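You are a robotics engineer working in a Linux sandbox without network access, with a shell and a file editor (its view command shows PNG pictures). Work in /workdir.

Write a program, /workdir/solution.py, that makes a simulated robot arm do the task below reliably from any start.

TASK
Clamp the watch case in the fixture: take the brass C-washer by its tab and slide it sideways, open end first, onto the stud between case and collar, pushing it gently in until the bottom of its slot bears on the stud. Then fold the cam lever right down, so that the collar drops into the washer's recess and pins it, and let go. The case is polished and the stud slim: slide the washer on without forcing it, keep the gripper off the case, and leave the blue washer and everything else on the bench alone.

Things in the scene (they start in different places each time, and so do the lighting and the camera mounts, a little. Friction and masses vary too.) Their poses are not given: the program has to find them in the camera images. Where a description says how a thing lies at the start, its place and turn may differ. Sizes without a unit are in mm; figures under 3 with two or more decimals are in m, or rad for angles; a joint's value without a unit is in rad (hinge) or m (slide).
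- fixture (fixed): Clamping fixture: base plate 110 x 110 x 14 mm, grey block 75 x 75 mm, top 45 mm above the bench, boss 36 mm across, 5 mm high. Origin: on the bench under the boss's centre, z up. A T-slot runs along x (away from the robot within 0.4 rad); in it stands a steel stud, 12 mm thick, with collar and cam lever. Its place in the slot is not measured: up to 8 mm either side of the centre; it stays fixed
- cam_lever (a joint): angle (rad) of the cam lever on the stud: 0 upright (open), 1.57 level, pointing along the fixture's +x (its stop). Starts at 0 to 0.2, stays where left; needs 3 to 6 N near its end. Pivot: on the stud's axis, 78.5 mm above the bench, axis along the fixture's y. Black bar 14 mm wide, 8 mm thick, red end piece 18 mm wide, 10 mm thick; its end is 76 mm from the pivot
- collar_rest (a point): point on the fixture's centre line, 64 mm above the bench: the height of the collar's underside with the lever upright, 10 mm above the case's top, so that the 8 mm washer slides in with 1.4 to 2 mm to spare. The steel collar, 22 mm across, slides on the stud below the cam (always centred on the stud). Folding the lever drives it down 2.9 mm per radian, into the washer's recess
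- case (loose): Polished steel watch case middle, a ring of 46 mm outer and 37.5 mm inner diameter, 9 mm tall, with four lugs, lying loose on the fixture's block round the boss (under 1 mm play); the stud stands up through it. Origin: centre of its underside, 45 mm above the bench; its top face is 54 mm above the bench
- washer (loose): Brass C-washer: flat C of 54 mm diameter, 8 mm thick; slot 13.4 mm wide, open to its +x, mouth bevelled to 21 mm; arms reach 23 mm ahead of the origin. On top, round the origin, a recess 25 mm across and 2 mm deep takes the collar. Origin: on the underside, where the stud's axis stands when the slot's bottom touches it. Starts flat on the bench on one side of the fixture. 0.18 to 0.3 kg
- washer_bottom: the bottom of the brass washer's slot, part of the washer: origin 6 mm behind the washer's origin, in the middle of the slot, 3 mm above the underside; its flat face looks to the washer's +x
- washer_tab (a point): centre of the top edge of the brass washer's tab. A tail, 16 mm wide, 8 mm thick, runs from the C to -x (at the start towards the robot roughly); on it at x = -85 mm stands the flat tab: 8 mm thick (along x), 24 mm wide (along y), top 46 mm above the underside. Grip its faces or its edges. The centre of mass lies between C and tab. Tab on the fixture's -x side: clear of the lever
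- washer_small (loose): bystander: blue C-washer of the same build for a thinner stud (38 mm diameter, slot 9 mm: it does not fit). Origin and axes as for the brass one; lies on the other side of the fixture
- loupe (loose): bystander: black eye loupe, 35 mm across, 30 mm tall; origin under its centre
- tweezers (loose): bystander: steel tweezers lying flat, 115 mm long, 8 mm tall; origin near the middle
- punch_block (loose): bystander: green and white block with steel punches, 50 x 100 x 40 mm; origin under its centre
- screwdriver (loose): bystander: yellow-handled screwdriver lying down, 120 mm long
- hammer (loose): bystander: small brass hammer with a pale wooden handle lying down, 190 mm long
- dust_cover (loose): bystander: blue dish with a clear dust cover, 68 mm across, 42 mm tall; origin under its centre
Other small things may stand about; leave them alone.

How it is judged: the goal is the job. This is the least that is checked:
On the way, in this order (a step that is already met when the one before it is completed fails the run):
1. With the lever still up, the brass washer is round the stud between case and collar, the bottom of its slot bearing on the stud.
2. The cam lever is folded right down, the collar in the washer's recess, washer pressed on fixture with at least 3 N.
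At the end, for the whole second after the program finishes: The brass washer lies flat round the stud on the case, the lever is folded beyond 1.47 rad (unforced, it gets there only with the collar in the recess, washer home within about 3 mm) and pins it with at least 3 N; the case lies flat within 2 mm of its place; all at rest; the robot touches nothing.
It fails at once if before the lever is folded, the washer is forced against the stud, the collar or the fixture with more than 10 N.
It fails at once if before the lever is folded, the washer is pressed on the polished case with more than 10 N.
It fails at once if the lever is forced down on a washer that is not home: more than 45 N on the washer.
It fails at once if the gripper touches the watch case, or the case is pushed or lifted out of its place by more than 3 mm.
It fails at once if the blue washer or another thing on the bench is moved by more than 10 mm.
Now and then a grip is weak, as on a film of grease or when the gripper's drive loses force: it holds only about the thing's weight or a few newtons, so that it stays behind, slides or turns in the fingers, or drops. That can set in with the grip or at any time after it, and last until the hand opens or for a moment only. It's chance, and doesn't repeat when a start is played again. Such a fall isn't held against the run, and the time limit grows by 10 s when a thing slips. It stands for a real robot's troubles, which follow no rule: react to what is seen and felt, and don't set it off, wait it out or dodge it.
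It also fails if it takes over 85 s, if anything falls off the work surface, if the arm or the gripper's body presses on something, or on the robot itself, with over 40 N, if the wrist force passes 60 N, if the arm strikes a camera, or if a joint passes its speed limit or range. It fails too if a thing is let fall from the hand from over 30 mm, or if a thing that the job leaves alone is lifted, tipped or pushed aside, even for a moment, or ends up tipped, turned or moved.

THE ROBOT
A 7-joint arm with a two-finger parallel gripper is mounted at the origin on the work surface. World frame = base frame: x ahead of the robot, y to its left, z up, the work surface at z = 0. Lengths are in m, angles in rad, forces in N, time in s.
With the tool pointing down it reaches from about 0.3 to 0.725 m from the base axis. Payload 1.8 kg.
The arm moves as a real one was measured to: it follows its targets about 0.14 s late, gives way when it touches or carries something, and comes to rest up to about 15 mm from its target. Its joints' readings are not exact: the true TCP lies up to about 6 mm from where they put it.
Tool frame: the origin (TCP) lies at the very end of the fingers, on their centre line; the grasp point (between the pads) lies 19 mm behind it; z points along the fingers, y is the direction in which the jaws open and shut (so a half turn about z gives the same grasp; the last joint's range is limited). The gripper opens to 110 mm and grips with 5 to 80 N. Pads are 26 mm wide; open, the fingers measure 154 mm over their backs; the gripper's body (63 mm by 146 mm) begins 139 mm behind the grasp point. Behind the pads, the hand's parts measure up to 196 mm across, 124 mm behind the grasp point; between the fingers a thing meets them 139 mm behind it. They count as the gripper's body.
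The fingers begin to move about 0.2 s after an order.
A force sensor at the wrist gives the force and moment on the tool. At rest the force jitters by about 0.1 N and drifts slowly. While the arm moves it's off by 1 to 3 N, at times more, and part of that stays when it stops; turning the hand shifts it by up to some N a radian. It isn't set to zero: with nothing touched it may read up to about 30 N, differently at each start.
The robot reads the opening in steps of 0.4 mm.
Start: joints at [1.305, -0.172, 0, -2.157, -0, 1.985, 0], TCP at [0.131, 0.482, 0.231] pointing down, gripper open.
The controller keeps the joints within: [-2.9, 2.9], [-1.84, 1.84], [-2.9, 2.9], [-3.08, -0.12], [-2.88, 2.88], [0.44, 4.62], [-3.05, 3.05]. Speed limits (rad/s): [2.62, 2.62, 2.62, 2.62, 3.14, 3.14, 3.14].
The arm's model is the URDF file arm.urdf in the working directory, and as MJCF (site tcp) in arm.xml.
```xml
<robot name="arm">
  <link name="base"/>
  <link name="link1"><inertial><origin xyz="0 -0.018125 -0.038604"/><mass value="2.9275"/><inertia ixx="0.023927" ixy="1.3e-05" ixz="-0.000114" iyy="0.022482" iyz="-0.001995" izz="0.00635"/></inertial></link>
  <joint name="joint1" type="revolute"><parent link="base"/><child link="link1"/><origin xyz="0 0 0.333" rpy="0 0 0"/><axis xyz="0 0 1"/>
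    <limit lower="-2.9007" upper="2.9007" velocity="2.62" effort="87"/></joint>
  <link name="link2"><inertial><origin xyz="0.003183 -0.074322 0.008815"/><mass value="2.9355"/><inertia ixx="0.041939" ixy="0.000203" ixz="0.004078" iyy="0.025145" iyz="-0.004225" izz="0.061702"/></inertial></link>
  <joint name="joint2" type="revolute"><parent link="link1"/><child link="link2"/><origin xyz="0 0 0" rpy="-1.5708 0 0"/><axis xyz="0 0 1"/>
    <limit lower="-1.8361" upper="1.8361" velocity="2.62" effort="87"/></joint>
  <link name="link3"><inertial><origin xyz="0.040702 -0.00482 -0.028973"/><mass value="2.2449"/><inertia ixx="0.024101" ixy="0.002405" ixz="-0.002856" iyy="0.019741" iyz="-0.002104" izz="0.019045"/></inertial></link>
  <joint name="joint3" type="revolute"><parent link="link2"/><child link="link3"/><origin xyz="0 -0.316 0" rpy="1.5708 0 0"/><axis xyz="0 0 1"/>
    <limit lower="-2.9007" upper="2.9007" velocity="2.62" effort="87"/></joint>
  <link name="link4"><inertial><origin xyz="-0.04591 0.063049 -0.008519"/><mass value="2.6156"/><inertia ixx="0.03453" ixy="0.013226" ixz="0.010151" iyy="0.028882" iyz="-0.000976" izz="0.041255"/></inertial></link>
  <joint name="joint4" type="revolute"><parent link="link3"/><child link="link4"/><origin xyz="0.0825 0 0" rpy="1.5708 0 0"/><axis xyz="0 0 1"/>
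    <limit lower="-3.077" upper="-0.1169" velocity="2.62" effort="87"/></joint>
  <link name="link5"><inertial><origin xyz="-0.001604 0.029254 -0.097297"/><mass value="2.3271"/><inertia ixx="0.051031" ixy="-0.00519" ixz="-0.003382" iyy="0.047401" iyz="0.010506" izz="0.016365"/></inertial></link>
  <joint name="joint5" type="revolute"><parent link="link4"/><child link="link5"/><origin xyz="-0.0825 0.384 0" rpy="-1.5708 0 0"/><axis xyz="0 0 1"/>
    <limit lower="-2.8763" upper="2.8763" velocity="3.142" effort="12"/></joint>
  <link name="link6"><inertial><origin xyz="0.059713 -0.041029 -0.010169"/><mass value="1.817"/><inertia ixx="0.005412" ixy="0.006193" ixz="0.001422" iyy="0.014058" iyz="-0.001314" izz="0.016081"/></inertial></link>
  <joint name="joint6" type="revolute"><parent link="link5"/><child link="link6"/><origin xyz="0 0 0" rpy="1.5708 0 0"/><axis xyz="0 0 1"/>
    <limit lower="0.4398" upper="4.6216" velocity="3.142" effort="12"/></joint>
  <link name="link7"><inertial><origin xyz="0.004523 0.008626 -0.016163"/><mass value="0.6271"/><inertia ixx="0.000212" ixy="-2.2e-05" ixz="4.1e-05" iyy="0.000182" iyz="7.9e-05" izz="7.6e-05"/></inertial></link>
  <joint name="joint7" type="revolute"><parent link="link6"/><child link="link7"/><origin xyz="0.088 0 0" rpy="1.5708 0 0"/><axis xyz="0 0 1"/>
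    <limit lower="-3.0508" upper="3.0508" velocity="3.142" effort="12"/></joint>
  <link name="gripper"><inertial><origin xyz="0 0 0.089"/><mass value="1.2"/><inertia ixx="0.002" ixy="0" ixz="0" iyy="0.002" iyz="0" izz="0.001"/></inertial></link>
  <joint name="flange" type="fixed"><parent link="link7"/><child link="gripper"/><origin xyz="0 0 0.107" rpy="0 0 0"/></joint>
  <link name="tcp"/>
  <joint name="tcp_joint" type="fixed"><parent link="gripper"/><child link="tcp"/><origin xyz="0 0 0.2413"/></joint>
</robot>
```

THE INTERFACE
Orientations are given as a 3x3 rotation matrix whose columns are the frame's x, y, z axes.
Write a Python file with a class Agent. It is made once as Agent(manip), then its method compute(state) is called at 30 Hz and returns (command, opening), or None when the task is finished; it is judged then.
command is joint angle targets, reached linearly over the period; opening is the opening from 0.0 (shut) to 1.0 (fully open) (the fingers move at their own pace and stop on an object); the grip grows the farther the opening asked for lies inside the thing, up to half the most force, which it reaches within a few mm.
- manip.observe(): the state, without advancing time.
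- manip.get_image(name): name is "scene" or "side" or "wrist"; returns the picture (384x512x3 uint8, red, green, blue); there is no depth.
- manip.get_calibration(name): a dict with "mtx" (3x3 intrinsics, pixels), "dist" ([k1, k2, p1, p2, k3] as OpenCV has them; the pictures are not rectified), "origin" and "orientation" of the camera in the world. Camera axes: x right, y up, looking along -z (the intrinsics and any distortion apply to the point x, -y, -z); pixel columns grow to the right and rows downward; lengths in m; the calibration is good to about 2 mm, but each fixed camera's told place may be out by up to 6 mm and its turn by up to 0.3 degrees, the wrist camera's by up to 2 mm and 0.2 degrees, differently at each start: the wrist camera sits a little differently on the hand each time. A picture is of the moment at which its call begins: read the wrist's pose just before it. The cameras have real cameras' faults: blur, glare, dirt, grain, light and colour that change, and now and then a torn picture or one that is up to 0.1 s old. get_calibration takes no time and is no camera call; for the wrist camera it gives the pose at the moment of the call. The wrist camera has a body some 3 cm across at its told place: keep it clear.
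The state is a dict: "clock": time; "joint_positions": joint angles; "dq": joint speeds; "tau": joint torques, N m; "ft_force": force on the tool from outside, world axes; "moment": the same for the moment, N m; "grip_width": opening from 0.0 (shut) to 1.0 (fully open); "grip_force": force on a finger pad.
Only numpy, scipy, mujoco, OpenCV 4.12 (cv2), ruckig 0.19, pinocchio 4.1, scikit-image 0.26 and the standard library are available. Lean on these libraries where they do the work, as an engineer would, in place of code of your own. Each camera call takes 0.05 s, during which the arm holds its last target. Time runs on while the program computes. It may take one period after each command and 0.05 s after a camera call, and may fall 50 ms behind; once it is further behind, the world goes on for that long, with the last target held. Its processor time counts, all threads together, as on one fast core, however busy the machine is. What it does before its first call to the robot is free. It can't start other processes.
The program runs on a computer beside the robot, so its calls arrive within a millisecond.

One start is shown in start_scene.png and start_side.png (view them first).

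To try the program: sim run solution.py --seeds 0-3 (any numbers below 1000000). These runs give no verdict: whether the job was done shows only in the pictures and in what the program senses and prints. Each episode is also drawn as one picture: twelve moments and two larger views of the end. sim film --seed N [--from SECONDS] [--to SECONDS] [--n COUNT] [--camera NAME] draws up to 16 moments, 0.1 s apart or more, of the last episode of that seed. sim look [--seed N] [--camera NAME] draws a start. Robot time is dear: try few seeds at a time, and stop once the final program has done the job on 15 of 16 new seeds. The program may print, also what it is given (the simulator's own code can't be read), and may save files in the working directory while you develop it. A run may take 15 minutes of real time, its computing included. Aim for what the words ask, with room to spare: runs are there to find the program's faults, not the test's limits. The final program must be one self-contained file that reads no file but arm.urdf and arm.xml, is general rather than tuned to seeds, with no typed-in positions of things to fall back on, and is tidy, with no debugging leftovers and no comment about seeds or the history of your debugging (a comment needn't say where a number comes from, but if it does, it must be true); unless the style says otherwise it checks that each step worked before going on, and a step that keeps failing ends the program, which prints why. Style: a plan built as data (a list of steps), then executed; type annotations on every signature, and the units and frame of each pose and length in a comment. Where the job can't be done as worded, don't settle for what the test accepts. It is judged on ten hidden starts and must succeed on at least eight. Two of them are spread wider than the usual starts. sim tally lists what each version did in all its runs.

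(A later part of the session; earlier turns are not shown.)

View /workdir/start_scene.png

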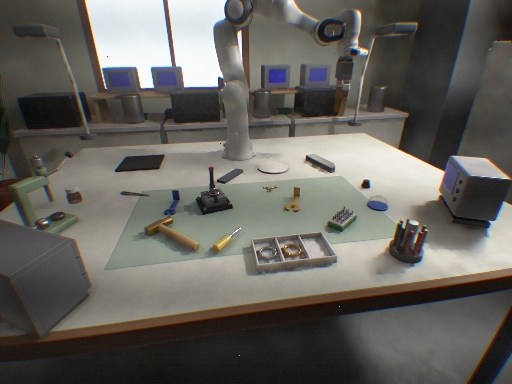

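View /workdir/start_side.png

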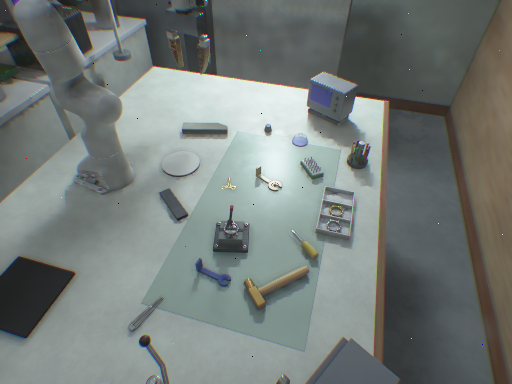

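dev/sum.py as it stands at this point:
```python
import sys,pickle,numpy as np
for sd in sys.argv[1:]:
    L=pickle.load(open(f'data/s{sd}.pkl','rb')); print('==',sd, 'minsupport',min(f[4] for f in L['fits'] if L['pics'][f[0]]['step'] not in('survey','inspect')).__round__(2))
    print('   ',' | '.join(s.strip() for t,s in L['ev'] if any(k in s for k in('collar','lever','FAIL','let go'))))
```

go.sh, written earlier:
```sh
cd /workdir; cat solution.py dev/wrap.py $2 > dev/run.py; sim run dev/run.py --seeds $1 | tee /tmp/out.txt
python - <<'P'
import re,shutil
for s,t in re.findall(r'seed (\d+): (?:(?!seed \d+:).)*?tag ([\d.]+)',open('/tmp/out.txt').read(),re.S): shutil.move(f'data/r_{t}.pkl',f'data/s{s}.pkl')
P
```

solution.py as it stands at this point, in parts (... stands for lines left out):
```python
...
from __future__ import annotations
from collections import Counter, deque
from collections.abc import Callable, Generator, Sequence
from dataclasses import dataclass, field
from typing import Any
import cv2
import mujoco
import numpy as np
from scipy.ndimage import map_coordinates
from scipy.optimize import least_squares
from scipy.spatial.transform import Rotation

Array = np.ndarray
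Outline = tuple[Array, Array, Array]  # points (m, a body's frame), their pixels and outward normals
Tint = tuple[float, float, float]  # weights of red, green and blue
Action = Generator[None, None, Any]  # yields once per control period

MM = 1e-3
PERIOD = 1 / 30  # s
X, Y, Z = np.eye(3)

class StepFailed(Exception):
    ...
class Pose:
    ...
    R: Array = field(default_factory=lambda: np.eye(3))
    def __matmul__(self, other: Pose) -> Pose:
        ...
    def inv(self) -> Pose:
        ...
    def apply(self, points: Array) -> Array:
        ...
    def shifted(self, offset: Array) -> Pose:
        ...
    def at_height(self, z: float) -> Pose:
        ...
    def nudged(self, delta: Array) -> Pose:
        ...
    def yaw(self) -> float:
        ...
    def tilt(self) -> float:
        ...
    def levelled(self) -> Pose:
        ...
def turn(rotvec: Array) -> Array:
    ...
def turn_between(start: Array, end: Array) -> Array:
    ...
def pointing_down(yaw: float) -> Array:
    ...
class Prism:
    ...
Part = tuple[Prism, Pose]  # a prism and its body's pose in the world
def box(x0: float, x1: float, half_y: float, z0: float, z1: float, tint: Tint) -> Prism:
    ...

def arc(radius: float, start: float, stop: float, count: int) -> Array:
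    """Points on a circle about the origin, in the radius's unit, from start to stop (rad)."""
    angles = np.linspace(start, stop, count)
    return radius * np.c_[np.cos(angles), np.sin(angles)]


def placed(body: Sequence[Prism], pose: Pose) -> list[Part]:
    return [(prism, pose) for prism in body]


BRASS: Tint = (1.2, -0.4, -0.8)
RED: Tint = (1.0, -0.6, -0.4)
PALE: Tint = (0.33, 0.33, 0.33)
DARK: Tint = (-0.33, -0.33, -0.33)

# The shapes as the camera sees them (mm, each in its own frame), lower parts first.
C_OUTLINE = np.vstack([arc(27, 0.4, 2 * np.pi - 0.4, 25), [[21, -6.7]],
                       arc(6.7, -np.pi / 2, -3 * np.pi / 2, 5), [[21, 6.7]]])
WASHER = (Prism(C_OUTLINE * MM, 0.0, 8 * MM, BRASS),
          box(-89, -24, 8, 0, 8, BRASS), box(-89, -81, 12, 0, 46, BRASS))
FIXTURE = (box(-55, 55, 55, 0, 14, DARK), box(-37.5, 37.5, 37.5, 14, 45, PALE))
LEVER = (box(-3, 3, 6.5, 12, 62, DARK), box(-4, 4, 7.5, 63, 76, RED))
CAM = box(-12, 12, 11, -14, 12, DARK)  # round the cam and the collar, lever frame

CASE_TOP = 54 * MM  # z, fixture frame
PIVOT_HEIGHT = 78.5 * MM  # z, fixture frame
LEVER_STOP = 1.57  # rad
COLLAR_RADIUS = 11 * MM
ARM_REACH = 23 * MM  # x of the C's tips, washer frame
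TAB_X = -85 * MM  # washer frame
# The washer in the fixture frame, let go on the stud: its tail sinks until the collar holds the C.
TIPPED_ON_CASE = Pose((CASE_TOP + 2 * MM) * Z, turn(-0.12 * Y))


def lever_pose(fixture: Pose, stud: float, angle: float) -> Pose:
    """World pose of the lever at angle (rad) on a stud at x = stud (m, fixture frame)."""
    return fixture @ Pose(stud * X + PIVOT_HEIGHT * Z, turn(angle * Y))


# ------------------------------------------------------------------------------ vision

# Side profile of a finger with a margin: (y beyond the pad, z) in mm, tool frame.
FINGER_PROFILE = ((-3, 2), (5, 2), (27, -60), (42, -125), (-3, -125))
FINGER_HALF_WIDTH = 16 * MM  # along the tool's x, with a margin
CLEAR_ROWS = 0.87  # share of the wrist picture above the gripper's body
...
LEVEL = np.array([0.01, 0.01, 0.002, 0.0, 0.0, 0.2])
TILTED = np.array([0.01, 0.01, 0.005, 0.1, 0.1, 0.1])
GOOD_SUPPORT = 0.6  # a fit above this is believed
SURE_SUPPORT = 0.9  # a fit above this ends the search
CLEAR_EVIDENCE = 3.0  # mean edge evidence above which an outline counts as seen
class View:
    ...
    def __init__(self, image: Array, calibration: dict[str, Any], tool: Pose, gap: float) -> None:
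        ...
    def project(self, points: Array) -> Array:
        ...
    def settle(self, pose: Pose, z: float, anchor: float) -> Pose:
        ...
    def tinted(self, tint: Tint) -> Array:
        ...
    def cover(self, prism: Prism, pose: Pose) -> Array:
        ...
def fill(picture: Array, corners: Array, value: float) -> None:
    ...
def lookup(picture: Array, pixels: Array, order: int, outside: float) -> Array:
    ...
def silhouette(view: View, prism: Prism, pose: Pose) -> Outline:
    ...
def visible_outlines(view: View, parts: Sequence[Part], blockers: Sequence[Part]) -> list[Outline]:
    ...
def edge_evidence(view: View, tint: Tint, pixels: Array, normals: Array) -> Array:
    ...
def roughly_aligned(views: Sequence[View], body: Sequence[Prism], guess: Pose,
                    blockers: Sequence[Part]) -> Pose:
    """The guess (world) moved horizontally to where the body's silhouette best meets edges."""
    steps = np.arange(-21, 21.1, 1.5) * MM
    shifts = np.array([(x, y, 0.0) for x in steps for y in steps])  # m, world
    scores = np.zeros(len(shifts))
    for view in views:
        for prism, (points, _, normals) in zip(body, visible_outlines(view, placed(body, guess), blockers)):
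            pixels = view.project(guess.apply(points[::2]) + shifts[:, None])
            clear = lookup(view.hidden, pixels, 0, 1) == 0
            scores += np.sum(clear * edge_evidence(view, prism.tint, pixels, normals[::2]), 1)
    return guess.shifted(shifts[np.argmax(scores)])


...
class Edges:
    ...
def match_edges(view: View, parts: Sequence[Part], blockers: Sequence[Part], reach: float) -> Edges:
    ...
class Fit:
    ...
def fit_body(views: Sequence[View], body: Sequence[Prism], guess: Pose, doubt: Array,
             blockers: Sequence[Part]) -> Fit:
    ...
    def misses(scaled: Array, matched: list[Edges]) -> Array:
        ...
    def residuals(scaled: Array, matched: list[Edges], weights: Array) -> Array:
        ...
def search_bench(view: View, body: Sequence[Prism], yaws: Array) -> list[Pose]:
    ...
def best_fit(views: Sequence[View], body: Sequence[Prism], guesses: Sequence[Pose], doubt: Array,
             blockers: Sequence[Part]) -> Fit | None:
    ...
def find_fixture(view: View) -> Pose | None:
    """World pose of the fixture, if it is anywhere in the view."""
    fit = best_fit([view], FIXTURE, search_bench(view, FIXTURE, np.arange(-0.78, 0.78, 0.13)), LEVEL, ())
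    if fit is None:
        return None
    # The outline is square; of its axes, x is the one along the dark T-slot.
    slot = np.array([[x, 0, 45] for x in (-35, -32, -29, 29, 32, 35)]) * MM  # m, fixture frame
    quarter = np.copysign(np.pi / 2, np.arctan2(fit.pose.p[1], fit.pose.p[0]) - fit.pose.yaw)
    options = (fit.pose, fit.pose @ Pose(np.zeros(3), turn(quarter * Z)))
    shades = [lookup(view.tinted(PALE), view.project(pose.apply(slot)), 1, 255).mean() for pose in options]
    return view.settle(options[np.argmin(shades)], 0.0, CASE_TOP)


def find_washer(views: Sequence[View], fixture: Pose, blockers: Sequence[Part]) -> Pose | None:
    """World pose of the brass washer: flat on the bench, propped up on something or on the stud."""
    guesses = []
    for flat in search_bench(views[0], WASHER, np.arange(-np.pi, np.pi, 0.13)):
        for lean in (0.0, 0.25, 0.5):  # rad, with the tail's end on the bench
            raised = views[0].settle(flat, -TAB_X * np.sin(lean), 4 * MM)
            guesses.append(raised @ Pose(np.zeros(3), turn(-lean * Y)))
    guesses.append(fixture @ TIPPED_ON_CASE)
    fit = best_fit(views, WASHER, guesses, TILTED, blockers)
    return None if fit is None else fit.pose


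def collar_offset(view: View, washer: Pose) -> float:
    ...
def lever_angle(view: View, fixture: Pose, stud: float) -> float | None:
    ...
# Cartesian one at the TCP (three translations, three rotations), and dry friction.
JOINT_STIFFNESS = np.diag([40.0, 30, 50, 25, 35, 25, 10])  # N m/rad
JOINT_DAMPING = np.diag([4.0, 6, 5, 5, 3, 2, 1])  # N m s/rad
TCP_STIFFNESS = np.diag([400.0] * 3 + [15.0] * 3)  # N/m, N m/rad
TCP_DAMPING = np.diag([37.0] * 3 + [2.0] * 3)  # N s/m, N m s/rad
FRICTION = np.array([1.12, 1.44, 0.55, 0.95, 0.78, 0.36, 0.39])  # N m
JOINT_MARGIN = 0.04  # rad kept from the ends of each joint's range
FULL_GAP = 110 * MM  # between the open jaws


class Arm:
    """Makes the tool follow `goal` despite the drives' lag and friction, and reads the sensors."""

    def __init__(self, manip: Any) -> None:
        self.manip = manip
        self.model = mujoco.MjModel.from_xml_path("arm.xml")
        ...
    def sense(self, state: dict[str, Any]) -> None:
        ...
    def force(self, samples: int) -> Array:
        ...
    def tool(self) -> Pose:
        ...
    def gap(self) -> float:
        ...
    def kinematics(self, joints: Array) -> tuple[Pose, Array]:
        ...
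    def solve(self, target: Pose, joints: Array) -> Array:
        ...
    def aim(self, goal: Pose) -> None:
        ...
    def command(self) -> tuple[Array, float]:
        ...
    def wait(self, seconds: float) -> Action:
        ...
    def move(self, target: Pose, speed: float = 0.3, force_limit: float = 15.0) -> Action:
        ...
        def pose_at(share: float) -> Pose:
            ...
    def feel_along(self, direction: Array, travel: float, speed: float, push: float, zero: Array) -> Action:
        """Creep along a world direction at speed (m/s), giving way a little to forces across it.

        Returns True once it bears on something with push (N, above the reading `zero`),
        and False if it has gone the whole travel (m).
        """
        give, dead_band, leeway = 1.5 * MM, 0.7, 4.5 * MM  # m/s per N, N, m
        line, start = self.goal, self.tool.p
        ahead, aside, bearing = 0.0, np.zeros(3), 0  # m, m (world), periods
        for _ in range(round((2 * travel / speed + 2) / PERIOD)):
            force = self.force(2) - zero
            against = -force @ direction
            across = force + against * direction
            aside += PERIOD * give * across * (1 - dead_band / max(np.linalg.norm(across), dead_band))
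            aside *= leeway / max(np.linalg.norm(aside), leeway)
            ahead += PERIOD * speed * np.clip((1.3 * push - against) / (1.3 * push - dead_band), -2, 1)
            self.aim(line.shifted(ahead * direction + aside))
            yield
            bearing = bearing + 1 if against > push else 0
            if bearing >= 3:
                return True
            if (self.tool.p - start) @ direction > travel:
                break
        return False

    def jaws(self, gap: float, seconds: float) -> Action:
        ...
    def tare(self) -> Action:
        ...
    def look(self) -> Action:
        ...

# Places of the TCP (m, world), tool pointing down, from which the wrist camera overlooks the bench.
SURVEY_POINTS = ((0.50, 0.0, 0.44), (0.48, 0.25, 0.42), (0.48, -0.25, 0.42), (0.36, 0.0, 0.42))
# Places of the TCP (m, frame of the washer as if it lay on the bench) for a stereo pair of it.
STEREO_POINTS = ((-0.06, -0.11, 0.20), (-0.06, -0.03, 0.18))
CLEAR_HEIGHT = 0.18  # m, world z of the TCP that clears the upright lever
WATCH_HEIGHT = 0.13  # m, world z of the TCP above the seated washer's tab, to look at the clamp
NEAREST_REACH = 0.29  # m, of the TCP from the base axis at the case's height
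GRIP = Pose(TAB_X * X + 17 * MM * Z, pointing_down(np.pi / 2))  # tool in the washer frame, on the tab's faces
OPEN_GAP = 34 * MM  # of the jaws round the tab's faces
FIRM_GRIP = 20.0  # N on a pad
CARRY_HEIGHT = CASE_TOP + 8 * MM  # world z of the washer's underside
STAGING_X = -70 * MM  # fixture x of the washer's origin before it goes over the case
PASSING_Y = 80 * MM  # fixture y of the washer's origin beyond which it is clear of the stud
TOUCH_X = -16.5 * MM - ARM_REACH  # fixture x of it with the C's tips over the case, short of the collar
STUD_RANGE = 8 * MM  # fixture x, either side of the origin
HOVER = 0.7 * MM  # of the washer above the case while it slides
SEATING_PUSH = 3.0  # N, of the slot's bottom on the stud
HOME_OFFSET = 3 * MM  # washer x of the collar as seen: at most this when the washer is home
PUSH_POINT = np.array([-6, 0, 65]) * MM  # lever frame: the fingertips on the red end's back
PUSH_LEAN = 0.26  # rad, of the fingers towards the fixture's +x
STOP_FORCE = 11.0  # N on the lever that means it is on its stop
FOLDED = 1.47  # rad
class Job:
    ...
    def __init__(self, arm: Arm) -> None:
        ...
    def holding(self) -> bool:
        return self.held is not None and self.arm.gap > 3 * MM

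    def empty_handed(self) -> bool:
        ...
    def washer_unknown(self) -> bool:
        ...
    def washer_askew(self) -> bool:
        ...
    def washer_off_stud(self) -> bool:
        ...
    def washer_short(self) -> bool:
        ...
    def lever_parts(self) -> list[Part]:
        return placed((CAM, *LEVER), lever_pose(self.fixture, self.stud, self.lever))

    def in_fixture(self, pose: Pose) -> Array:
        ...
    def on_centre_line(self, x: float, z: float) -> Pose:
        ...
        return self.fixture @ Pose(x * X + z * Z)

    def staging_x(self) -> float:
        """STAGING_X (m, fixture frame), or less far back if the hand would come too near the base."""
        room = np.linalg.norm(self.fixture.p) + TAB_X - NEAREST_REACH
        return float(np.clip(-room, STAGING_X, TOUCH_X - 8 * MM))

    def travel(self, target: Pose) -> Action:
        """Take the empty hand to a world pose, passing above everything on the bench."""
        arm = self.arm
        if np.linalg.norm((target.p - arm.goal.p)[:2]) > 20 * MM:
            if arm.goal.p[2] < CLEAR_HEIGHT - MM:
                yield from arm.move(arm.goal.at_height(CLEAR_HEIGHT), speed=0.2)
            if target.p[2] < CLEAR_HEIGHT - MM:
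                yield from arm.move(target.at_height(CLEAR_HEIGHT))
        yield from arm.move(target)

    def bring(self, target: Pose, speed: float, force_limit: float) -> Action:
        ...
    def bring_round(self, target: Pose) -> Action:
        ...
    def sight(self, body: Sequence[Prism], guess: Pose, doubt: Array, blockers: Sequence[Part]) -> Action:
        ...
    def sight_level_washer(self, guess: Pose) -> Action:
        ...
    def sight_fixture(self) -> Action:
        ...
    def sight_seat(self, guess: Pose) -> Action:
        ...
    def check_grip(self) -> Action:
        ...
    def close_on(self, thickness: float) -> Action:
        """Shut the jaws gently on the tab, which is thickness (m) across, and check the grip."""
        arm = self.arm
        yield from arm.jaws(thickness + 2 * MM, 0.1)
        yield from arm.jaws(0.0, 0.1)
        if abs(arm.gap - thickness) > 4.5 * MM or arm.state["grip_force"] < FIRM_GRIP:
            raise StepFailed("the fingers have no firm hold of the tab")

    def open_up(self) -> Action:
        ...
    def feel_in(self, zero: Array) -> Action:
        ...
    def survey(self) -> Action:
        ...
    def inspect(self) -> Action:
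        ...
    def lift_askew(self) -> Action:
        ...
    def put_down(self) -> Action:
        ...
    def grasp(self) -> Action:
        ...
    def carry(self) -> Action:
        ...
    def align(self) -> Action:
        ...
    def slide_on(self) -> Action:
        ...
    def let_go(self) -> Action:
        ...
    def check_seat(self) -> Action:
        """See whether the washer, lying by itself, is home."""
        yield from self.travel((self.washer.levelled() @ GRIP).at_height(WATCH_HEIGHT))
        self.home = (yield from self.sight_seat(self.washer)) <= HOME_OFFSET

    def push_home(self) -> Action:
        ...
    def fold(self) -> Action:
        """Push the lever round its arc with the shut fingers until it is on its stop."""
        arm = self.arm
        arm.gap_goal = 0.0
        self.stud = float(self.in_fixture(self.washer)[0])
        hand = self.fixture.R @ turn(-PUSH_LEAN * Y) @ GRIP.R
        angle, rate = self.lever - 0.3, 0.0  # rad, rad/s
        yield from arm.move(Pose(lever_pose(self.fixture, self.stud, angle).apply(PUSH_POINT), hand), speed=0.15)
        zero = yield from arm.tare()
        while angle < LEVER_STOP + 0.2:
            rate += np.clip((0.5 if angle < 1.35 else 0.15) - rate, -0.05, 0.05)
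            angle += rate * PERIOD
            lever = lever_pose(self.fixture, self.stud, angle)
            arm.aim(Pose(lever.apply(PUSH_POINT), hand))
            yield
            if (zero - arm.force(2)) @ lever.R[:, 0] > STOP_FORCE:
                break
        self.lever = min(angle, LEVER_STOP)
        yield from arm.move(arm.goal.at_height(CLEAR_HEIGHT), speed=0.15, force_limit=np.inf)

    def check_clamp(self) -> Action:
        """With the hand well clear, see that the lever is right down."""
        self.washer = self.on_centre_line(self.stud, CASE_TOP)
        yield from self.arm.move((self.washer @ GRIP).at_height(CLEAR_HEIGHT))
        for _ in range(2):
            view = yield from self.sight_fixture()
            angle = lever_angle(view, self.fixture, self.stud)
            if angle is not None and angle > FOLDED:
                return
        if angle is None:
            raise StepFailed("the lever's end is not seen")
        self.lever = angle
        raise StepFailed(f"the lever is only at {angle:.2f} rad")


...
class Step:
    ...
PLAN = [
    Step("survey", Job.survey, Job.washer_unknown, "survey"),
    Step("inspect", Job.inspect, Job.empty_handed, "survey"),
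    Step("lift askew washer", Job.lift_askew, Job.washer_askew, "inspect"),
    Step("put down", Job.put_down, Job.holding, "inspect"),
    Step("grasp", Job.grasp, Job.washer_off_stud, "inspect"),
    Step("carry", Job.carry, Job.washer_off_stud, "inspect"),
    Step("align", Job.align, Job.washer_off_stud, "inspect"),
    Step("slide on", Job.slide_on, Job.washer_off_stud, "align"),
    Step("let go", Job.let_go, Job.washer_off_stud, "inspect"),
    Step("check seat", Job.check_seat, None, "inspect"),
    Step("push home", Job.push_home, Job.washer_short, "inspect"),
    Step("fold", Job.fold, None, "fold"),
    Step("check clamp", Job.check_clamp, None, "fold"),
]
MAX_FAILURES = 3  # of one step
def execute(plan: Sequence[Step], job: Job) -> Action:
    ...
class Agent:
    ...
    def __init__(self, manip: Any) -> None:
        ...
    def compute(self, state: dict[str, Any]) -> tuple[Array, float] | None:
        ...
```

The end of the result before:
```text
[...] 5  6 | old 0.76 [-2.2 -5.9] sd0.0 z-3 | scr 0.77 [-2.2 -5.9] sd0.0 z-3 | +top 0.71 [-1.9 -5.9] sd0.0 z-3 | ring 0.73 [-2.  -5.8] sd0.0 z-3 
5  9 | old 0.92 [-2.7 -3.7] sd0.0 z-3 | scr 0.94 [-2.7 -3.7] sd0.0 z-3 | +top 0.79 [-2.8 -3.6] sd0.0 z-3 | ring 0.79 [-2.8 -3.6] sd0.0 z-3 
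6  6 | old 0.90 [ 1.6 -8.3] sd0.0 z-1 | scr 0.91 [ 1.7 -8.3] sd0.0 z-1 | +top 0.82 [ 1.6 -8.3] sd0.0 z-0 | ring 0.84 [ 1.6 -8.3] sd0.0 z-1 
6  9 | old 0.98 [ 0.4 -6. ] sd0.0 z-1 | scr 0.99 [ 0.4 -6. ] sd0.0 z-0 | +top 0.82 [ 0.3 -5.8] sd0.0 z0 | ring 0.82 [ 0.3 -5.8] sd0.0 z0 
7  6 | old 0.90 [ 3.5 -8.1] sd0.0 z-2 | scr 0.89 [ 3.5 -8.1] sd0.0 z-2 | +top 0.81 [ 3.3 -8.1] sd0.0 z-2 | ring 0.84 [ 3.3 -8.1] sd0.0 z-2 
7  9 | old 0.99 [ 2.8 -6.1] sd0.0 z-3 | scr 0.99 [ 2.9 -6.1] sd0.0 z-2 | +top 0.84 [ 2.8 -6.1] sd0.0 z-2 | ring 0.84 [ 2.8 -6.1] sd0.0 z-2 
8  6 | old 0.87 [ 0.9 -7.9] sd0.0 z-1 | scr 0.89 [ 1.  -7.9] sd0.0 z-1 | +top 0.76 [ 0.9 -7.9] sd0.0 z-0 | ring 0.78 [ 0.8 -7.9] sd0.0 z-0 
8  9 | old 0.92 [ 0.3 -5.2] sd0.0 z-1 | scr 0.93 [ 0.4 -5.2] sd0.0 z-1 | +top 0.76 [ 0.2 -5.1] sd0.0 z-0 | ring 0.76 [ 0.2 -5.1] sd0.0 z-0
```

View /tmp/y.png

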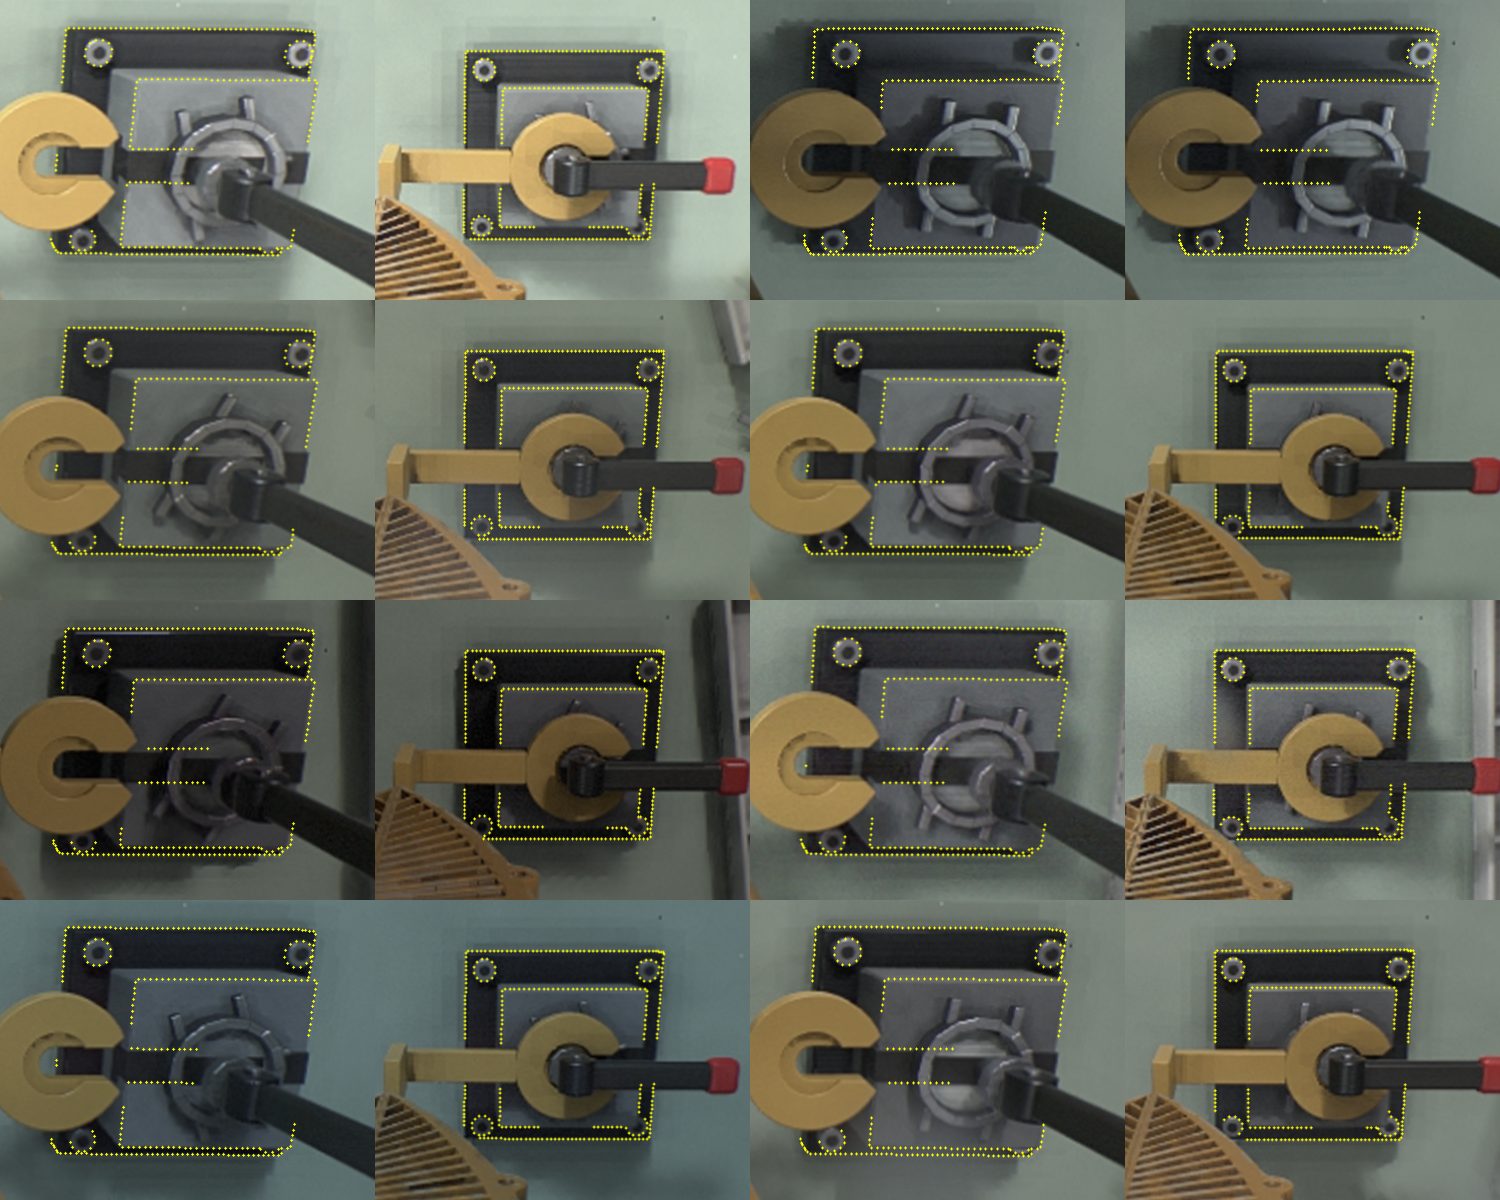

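```bash
cd /workdir; python - <<'E'
s=open('solution.py').read()
def rep(a,b):
    global s
    assert s.count(a)==1,(a,s.count(a)); s=s.replace(a,b)
def between(a,b,new):
    global s
    i=s.index(a); j=s.index(b,i) if b else len(s); s=s[:i]+new+s[j:]
between('def box(','def placed(','''def box(xs: Span, ys: Span, zs: Span, tint: Tint) -> Prism:
    """A box from its extents in mm in its body's frame."""
    corners = np.array([[xs[0], ys[0]], [xs[1], ys[0]], [xs[1], ys[1]], [xs[0], ys[1]]])
    return Prism(corners * MM, zs[0] * MM, zs[1] * MM, tint)


def arc(radius: float, start: float, stop: float, count: int) -> Array:
    """Points on a circle about the origin, in the radius's unit, from start to stop (rad)."""
    angles = np.linspace(start, stop, count)
    return radius * np.c_[np.cos(angles), np.sin(angles)]


def disc(x: float, y: float, z: float, radius: float, tint: Tint) -> Prism:
    """A flat round face from its centre and radius in mm in its body's frame."""
    corners = arc(radius, 0, 2 * np.pi, round(2 * radius) + 1)[:-1] + [x, y]
    return Prism(corners * MM, z * MM, z * MM, tint)


''')
between('WASHER = (Prism','CASE_TOP =','''WASHER = (
    Prism(C_OUTLINE * MM, 0.0, 8 * MM, BRASS),
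    box((-89, -24), (-8, 8), (0, 8), BRASS),  # tail
    box((-89, -81), (-12, 12), (0, 46), BRASS),  # tab
)
FIXTURE = (
    box((-55, 55), (-55, 55), (0, 14), DARK),  # base plate
    *(disc(x, y, 19, 6.3, PALE) for x in (-45.3, 45.3) for y in (-45.3, 45.3)),  # screw heads
    box((-37.5, 37.5), (-37.5, -7.5), (45, 45), PALE),  # the block's top, either side of the T-slot
    box((-37.5, 37.5), (7.5, 37.5), (45, 45), PALE),
    disc(0, 0, 54, 23, PALE),  # the case's top
)
RED_END = box((-4, 4), (-7.5, 7.5), (63, 76), RED)
LEVER = (
    box((-12, 12), (-11, 11), (-14, 12), DARK),  # round the collar and the cam
    box((-4, 4), (-7, 7), (12, 63), DARK),  # bar
    RED_END,
)

''')
rep("Tint = tuple","Span = tuple[float, float]  # from, to\nTint = tuple")
rep("LEVER[-1]","RED_END"); rep("(CAM, *LEVER)","LEVER")
between("    if fit is None:\n        return None\n    # The outline is square","\n\ndef find_washer","    return None if fit is None else view.settle(fit.pose, 0.0, CASE_TOP)\n")
rep("steps = np.arange(-21, 21.1, 1.5) * MM","steps = np.arange(-24, 24.1, 1.5) * MM")
open('solution.py','w').write(s)
E
cat > dev/inject.py <<'E'

# ---- dev fault injection: jaws opened for a moment when a condition is first met
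_B=Agent
class Agent(_B):
    until=None
    def compute(s,st):
        r=super().compute(st); j=s.job
        if r is not None and s.until is None and j.holding():
            x,y,z=j.in_fixture(s.arm.tool@j.held)*1e3; step=CUR['step']
            if eval(WHEN[s.tag]): s.until=st['clock']+HOLD; ev('INJECT',round(x),round(y),round(z))
        if r is not None and s.until is not None and st['clock']<s.until: return r[0],.25
        return r
HOLD=.5
E
python - <<'E'
import pickle
for s in (0,1,2,3,4,5,6,7,8): print(s,'%.3f'%abs(pickle.load(open(f'/workdir/data/s{s}.pkl','rb'))['log'][0]['ft_force'][0]))
E
bash dev/go.sh 1 | grep -v -e drawn -e printed -e tag; python dev/sum.py 1
```

```text
0 2.986
1 0.767
2 0.225
3 2.656
4 6.727
5 1.180
6 2.803
7 1.574
8 0.163
seed 1: ran (39.51 s, 1.66 s of it while the program computed)
  peaks (forces smoothed over 0.04 s; joint_speed as a share of its limit): {'wrist_N': 13.37, 'joint_speed': 0.55}
    Done: the washer is home and the lever is down.
1 run
== 1 minsupport 0.75
    collar 8 1.25 | let go stud 4.5 gap 5.9 | collar 9 1.25 | lever 10 1.5499999999999998
```

```bash
cd /workdir; cat >> dev/inject.py <<'E'
WHEN={'2.986':"step=='carry' and z>55 and abs(y)<70",'0.225':"step=='align'",'6.727':"step=='slide on' and x>-41 and z<59",'0.163':"step=='slide on' and x>-8"}
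E
sed -i 's/sim run dev\/run.py --seeds $1/sim run dev\/run.py --seeds $1/' dev/go.sh
bash dev/go.sh 0,2,4,8 dev/inject.py | grep -v -e drawn -e printed -e tag; python dev/sum.py 0 2 4 8
```

```text
seed 0: ran (48.89 s, 2.46 s of it while the program computed)
  peaks (forces smoothed over 0.04 s; joint_speed as a share of its limit): {'wrist_N': 13.54, 'joint_speed': 0.58}
    14.7 s: 'align' failed because the grip has gone weak; going back.
    15.4 s: 'put down' failed because the washer has left the hand; going back.
    Done: the washer is home and the lever is down.
seed 2: ran (50.26 s, 2.74 s of it while the program computed)
  peaks (forces smoothed over 0.04 s; joint_speed as a share of its limit): {'wrist_N': 14.04, 'joint_speed': 0.57}
    16.2 s: 'align' failed because the washer has slipped in the fingers; going back.
    Done: the washer is home and the lever is down.
seed 4: ran (58.0 s, 4.7 s of it while the program computed)
  peaks (forces smoothed over 0.04 s; joint_speed as a share of its limit): {'wrist_N': 3.21, 'joint_speed': 0.58}
    25.3 s: 'slide on' failed because the stud was not felt; going back.
    25.3 s: 'align' failed because the grip has gone weak; going back.
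    34.8 s: 'lift askew washer' failed because the fingers have no firm hold of the tab; going back.
    45.9 s: 'lift askew washer' failed because the fingers have no firm hold of the tab; going back.
    Giving up: 'lift askew washer' failed 3 times, at last because the fingers have no firm hold of the tab.
seed 8: ran (38.97 s, 1.58 s of it while the program computed)
  peaks (forces smoothed over 0.04 s; joint_speed as a share of its limit): {'wrist_N': 13.99, 'joint_speed': 0.59}
    Done: the washer is home and the lever is down.
4 run
== 0 minsupport 0.79
    FAIL the grip has gone weak | FAIL the washer has left the hand | collar 13 0.75 | let go stud -6.6 gap 5.9 | collar 14 2.25 | lever 15 1.505
== 2 minsupport 0.25
    FAIL the washer has slipped in the fingers | collar 16 0.75 | let go stud -1.9 gap 5.9 | collar 17 1.25 | lever 18 1.5199999999999998
== 4 minsupport 0.83
    FAIL the stud was not felt | FAIL the grip has gone weak | FAIL the fingers have no firm hold of the tab | FAIL the fingers have no firm hold of the tab | FAIL the fingers have no firm hold of the tab
== 8 minsupport 0.78
    collar 8 0.50 | let go stud 5.9 gap 5.9 | collar 9 1.00 | lever 10 1.505
```

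```bash
cd /workdir; python dev/show.py 2 14 30 | sed -n '/align/,/grasp/p' | head -30; python dev/show.py 0 | sed -n '/INJ/,/grasp/p'; python dev/show.py 4 15 47 | sed -n '/INJ/,$p'; sim film --seed 4 --from 31 --to 35 --n 6 --camera wrist
```

View /tmp/y.png

```text
 15.3 align stud 0.0 gap 5.9
 15.3 INJECT -70 0 62
 15.6   fit 6 W 0.49 [602.6 -27.   60.4] d [-4.1  3.3 -1.9] rpy [  0.   -0.1 -19. ]
 15.9   fit 7 W 0.25 [584.1  -9.1  58.2] d [-27.3  14.1  -4.1] rpy [  0.   -0.1 -18.1]
 16.2   fit 8 W 0.96 [582.4 -21.4   0.3] d [-25.    1.9 -62. ] rpy [  0.   -0.1 -18.2]
 16.2   FAIL the washer has slipped in the fingers
 16.2 inspect stud 0.0 gap 1.2
 20.2   fit 10 W 0.87 [583.3 -20.2   2.3] d [ 1.8 -1.8  2.3] rpy [  0.1  -0.1 -18.2]
 20.2   fit 10 W 0.87 [583.3 -20.2   2.4] d [ -0.5  -0.4 -19.1] rpy [  0.1  -0.1 -18.2]
 20.2   fit 10 W 0.87 [583.3 -20.2   2.4] d [-12.7   0.9 -36.8] rpy [  0.1  -0.1 -18.2]
 20.2 grasp stud 0.0 gap 28.0
 27.1 align stud 0.0 gap 5.9
 27.3   fit 14 W 0.97 [604.7 -30.2  64.6] d [-0.9  0.6  1.9] rpy [  0.   -0.1 -19.1]
 27.7   fit 15 F 0.83 [674.4 -62.2  -2.4] d [ 5.5 -6.5 -2.4] rpy [  0.    0.  -19.5]
 27.7 slide on stud 0.0 gap 5.9
 37.7   fit 16 W 0.98 [670.6 -58.6  59.2] d [-1.5  1.4  5.2] rpy [  1.9   1.5 -19.9]
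 37.7   collar 16 0.75
 37.7 let go stud -1.9 gap 5.9
 39.8 check seat stud -1.9 gap 32.7
 40.4   fit 17 W 0.80 [670.6 -58.4  60. ] d [-1.2  1.9  4.1] rpy [ -1.7  -5.2 -19.9]
 40.4   collar 17 1.25
 40.4 fold stud -1.9 gap 32.7
 47.7 check clamp stud -2.7 gap 0.4
 48.8   fit 18 F 0.81 [674.2 -58.6  -1.7] d [-0.   2.5 -1.7] rpy [  0.    0.  -19.4]
 48.8   lever 18 1.5199999999999998
 14.2 INJECT -71 -68 62
 14.7 align stud 0.0 gap 27.2
 14.7   FAIL the grip has gone weak
 14.7 put down stud 0.0 gap 27.2
 15.4   FAIL the washer has left the hand
 15.4 inspect stud 0.0 gap 0.4
 19.1   fit 7 W 0.80 [ 478.7 -112.8    3.8] d [ 2.3 -0.9  3.8] rpy [  1.1  -0.1 -25.2]
 19.1   fit 7 W 0.80 [ 478.7 -112.8    3.9] d [ -0.4   0.9 -17.6] rpy [  1.1  -0.1 -25.2]
 19.1   fit 7 W 0.80 [ 478.7 -112.8    3.9] d [-12.8   2.7 -35. ] rpy [  1.1  -0.1 -25.2]
 19.1 grasp stud 0.0 gap 27.2
 17.7 INJECT -40 0 59
 25.3   FAIL the stud was not felt
 25.3 align stud 0.0 gap 0.4
 25.3   FAIL the grip has gone weak
 25.3 inspect stud 0.0 gap 0.4
 29.2   fit 9 W 0.76 [533.9  -8.4  43. ] d [-2.3 -3.2 43. ] rpy [  0.5 -29.4 -20.5]
 29.2   fit 9 W 0.75 [533.9  -8.5  43. ] d [ 4.9 -1.1 21.4] rpy [  0.5 -29.4 -20.5]
 29.2   fit 9 W 0.75 [533.9  -8.5  42.8] d [2.  0.9 1.3] rpy [  0.5 -29.3 -20.5]
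 29.2 lift askew washer stud 0.0 gap 27.2
 34.8   FAIL the fingers have no firm hold of the tab
 34.8 inspect stud 0.0 gap 19.3
 40.2   fit 11 W 0.75 [533.7  -7.9  42.6] d [-1.8 -5.7 42.6] rpy [  0.5 -28.9 -21.2]
 40.2   fit 11 W 0.71 [533.7  -7.9  42.9] d [ 5.8 -3.5 21.1] rpy [  0.7 -29.3 -21.2]
 40.2   fit 11 W 0.72 [533.7  -7.9  42.7] d [ 3.2 -1.5  0.5] rpy [  0.8 -29.1 -21.2]
 40.2 lift askew washer stud 0.0 gap 46.1
 45.9   FAIL the fingers have no firm hold of the tab
 45.9 inspect stud 0.0 gap 21.7
 51.2   fit 13 W 0.73 [533.8  -7.4  42.6] d [-1.9 -5.1 42.6] rpy [  0.9 -29.1 -21.8]
 51.2   fit 13 W 0.74 [533.7  -7.4  43.2] d [ 5.8 -3.1 21.4] rpy [  0.9 -29.7 -21.9]
 51.2   fit 13 W 0.72 [533.7  -7.4  43.2] d [ 3.4 -1.1  0.9] rpy [  0.9 -29.7 -21.9]
 51.2 lift askew washer stud 0.0 gap 48.5
 56.7   FAIL the fingers have no firm hold of the tab
picture: /workdir/pics/part_1_4.png
```

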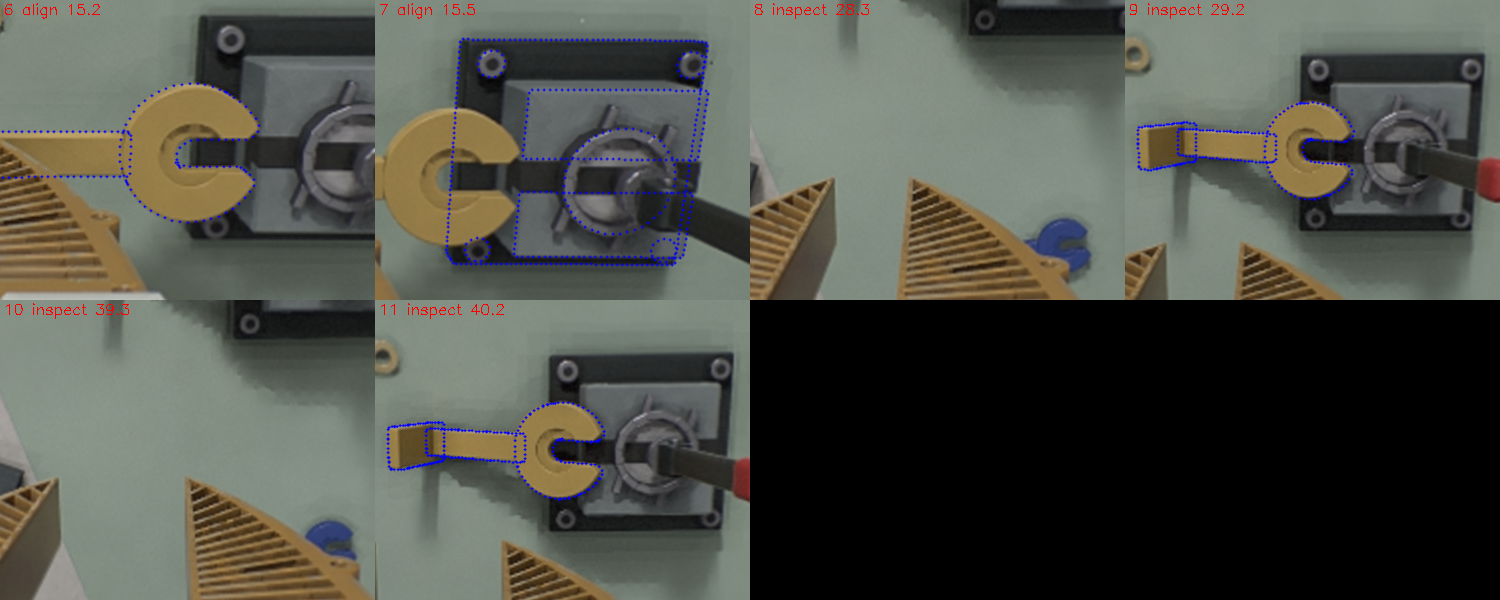

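```bash
cd /workdir; python - <<'E'
import pickle
L=pickle.load(open('data/s4.pkl','rb'))
for a,b in((34.2,35.2),(45.3,46.3)): print([(round(l['clock'],2),round(l['grip_width']*110,1),round(l['grip_force'])) for l in L['log'] if a<l['clock']<b])
E
```

View /workdir/pics/part_1_4.png

```text
[(34.23, 38.2, 0), (34.27, 32.3, 0), (34.3, 29.2, 0), (34.33, 27.6, 0), (34.37, 26.8, 0), (34.4, 26.4, 0), (34.43, 26.0, 0), (34.47, 26.0, 0), (34.5, 26.0, 0), (34.53, 26.0, 0), (34.57, 26.0, 0), (34.6, 26.0, 0), (34.63, 22.5, 9), (34.67, 21.3, 40), (34.7, 21.3, 40), (34.73, 21.3, 40), (34.77, 21.3, 40), (34.8, 19.3, 40), (34.83, 19.3, 40), (34.87, 19.3, 40), (34.9, 19.3, 40), (34.93, 19.3, 40), (34.97, 19.3, 40), (35.0, 19.3, 40), (35.03, 19.3, 40), (35.07, 20.1, 28), (35.1, 21.3, 18), (35.13, 22.1, 9), (35.17, 22.9, 5)]
[(45.33, 29.2, 0), (45.37, 27.6, 0), (45.4, 26.8, 0), (45.43, 26.4, 0), (45.47, 26.0, 0), (45.5, 26.0, 0), (45.53, 26.0, 0), (45.57, 26.0, 0), (45.6, 26.0, 0), (45.63, 26.0, 0), (45.67, 22.5, 9), (45.7, 19.3, 40), (45.73, 18.9, 40), (45.77, 18.9, 40), (45.8, 18.9, 40), (45.83, 18.9, 40), (45.87, 21.7, 12), (45.9, 22.5, 6), (45.93, 22.9, 6), (45.97, 22.9, 5), (46.0, 22.9, 5), (46.03, 22.9, 5), (46.07, 22.9, 5), (46.1, 21.3, 15), (46.13, 22.9, 6), (46.17, 24.0, 0), (46.2, 25.2, 0), (46.23, 26.0, 0), (46.27, 27.2, 0)]
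```

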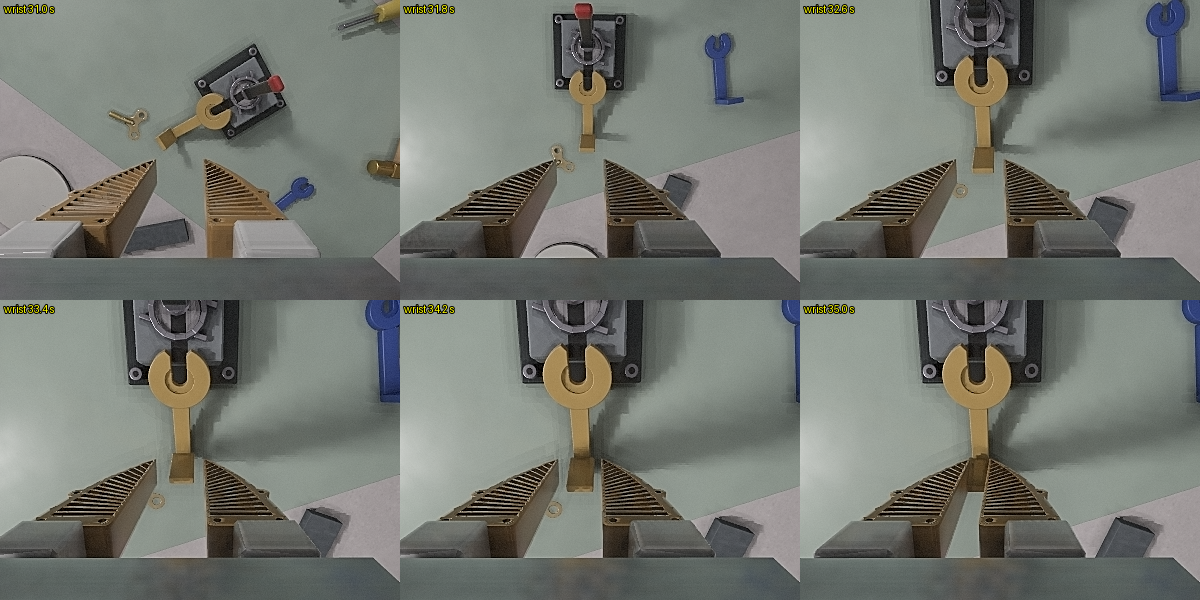

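```bash
cd /workdir; python - <<'E'
s=open('solution.py').read()
def rep(a,b):
    global s
    assert s.count(a)==1,(a,s.count(a)); s=s.replace(a,b)
rep("if abs(arm.gap - thickness) > 4.5 * MM or arm.state","if not 0.5 * thickness < arm.gap < thickness + 2 * MM or arm.state")
rep("self.arm.gap > 3 * MM","self.arm.gap > EMPTY_GAP")
rep("FULL_GAP = 110 * MM  # between the open jaws\n","FULL_GAP = 110 * MM  # between the open jaws\nEMPTY_GAP = 3 * MM  # jaws closer than this hold nothing\n")
rep("@ direction > travel:\n","@ direction > travel or self.gap < EMPTY_GAP:\n")
rep("and False if it has gone the whole travel (m).","and False if it has gone the whole travel (m) or the jaws have lost what they held.")
rep('''        yield from self.arm.move((self.washer @ GRIP).at_height(CLEAR_HEIGHT))
        for _''','''        yield from self.travel(self.fixture @ PROFILE_VIEW)
        for _''')
rep("NEAREST_REACH =","PROFILE_VIEW = Pose(np.array([-0.05, 0.16, CLEAR_HEIGHT]), pointing_down(0.0))  # tool, fixture frame\nNEAREST_REACH =")
rep('"""With the hand well clear, see that the lever is right down."""','"""With the hand well clear, see from the side that the lever is right down."""')
rep('''        yield from arm.move(Pose(lever_pose(self.fixture, self.stud, angle).apply(PUSH_POINT), hand), speed=0.15)
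''','''        yield from self.travel(self.watch_pose())
        yield from arm.move(Pose(lever_pose(self.fixture, self.stud, angle).apply(PUSH_POINT), hand), speed=0.15)
''')
rep("yield from self.travel((self.washer.levelled() @ GRIP).at_height(WATCH_HEIGHT))","yield from self.travel(self.watch_pose())")
rep('''    def travel(self''','''    def watch_pose(self) -> Pose:
        """World pose of the tool above the tab of the washer on the stud."""
        return (self.washer.levelled() @ GRIP).at_height(WATCH_HEIGHT)

    def travel(self''')
open('solution.py','w').write(s)
E
cat >> dev/inject.py <<'E'
WHEN={'6.727':"step=='slide on' and x>-41 and z<59",'1.574':'False','1.180':"step=='slide on' and x>-26"}
_fi=Job.feel_in; _ss=Job.sight_seat
def feel_in(self,zero):
    yield from _fi(self,zero)
    if CUR['a'].tag=='1.574': ev('INJECT short'); yield from self.arm.move(self.arm.goal.shifted(-.008*self.fixture.R[:,0]),speed=.01)
def sight_seat(self,g):
    r=yield from _ss(self,g)
    return 0 if CUR['a'].tag=='1.574' and CUR['step']=='slide on' else r
Job.feel_in=feel_in; Job.sight_seat=sight_seat
E
bash dev/go.sh 4,5,7 dev/inject.py | grep -v -e drawn -e printed -e tag; python dev/sum.py 4 5 7
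```

```text
seed 4: ran (71.99 s, 2.49 s of it while the program computed)
  peaks (forces smoothed over 0.04 s; joint_speed as a share of its limit): {'wrist_N': 13.86, 'joint_speed': 0.57}
    18.1 s: 'slide on' failed because the stud was not felt; going back.
    18.1 s: 'align' failed because the grip has gone weak; going back.
    Done: the washer is home and the lever is down.
seed 5: ran (72.91 s, 1.97 s of it while the program computed)
  peaks (forces smoothed over 0.04 s; joint_speed as a share of its limit): {'wrist_N': 14.63, 'joint_speed': 0.58}
    21.5 s: 'slide on' failed because the stud was not felt; going back.
    21.5 s: 'align' failed because the grip has gone weak; going back.
    Done: the washer is home and the lever is down.
seed 7: ran (49.05 s, 1.88 s of it while the program computed)
  peaks (forces smoothed over 0.04 s; joint_speed as a share of its limit): {'wrist_N': 14.99, 'joint_speed': 0.48}
    Done: the washer is home and the lever is down.
3 run
== 4 minsupport 0.74
    FAIL the stud was not felt | FAIL the grip has gone weak | collar 15 0.75 | let go stud 4.7 gap 5.9 | collar 16 1.50 | lever 17 1.5499999999999998
== 5 minsupport 0.67
    FAIL the stud was not felt | FAIL the grip has gone weak | collar 15 0.75 | let go stud 1.2 gap 5.5 | collar 16 1.50 | lever 17 1.535
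== 7 minsupport 0.72
    collar 8 8.25 | collar 9 8.50 | let go stud -8.0 gap 5.9 | collar 10 6.75 | collar 11 6.50 | collar 12 2.00 | lever 13 1.5499999999999998
```

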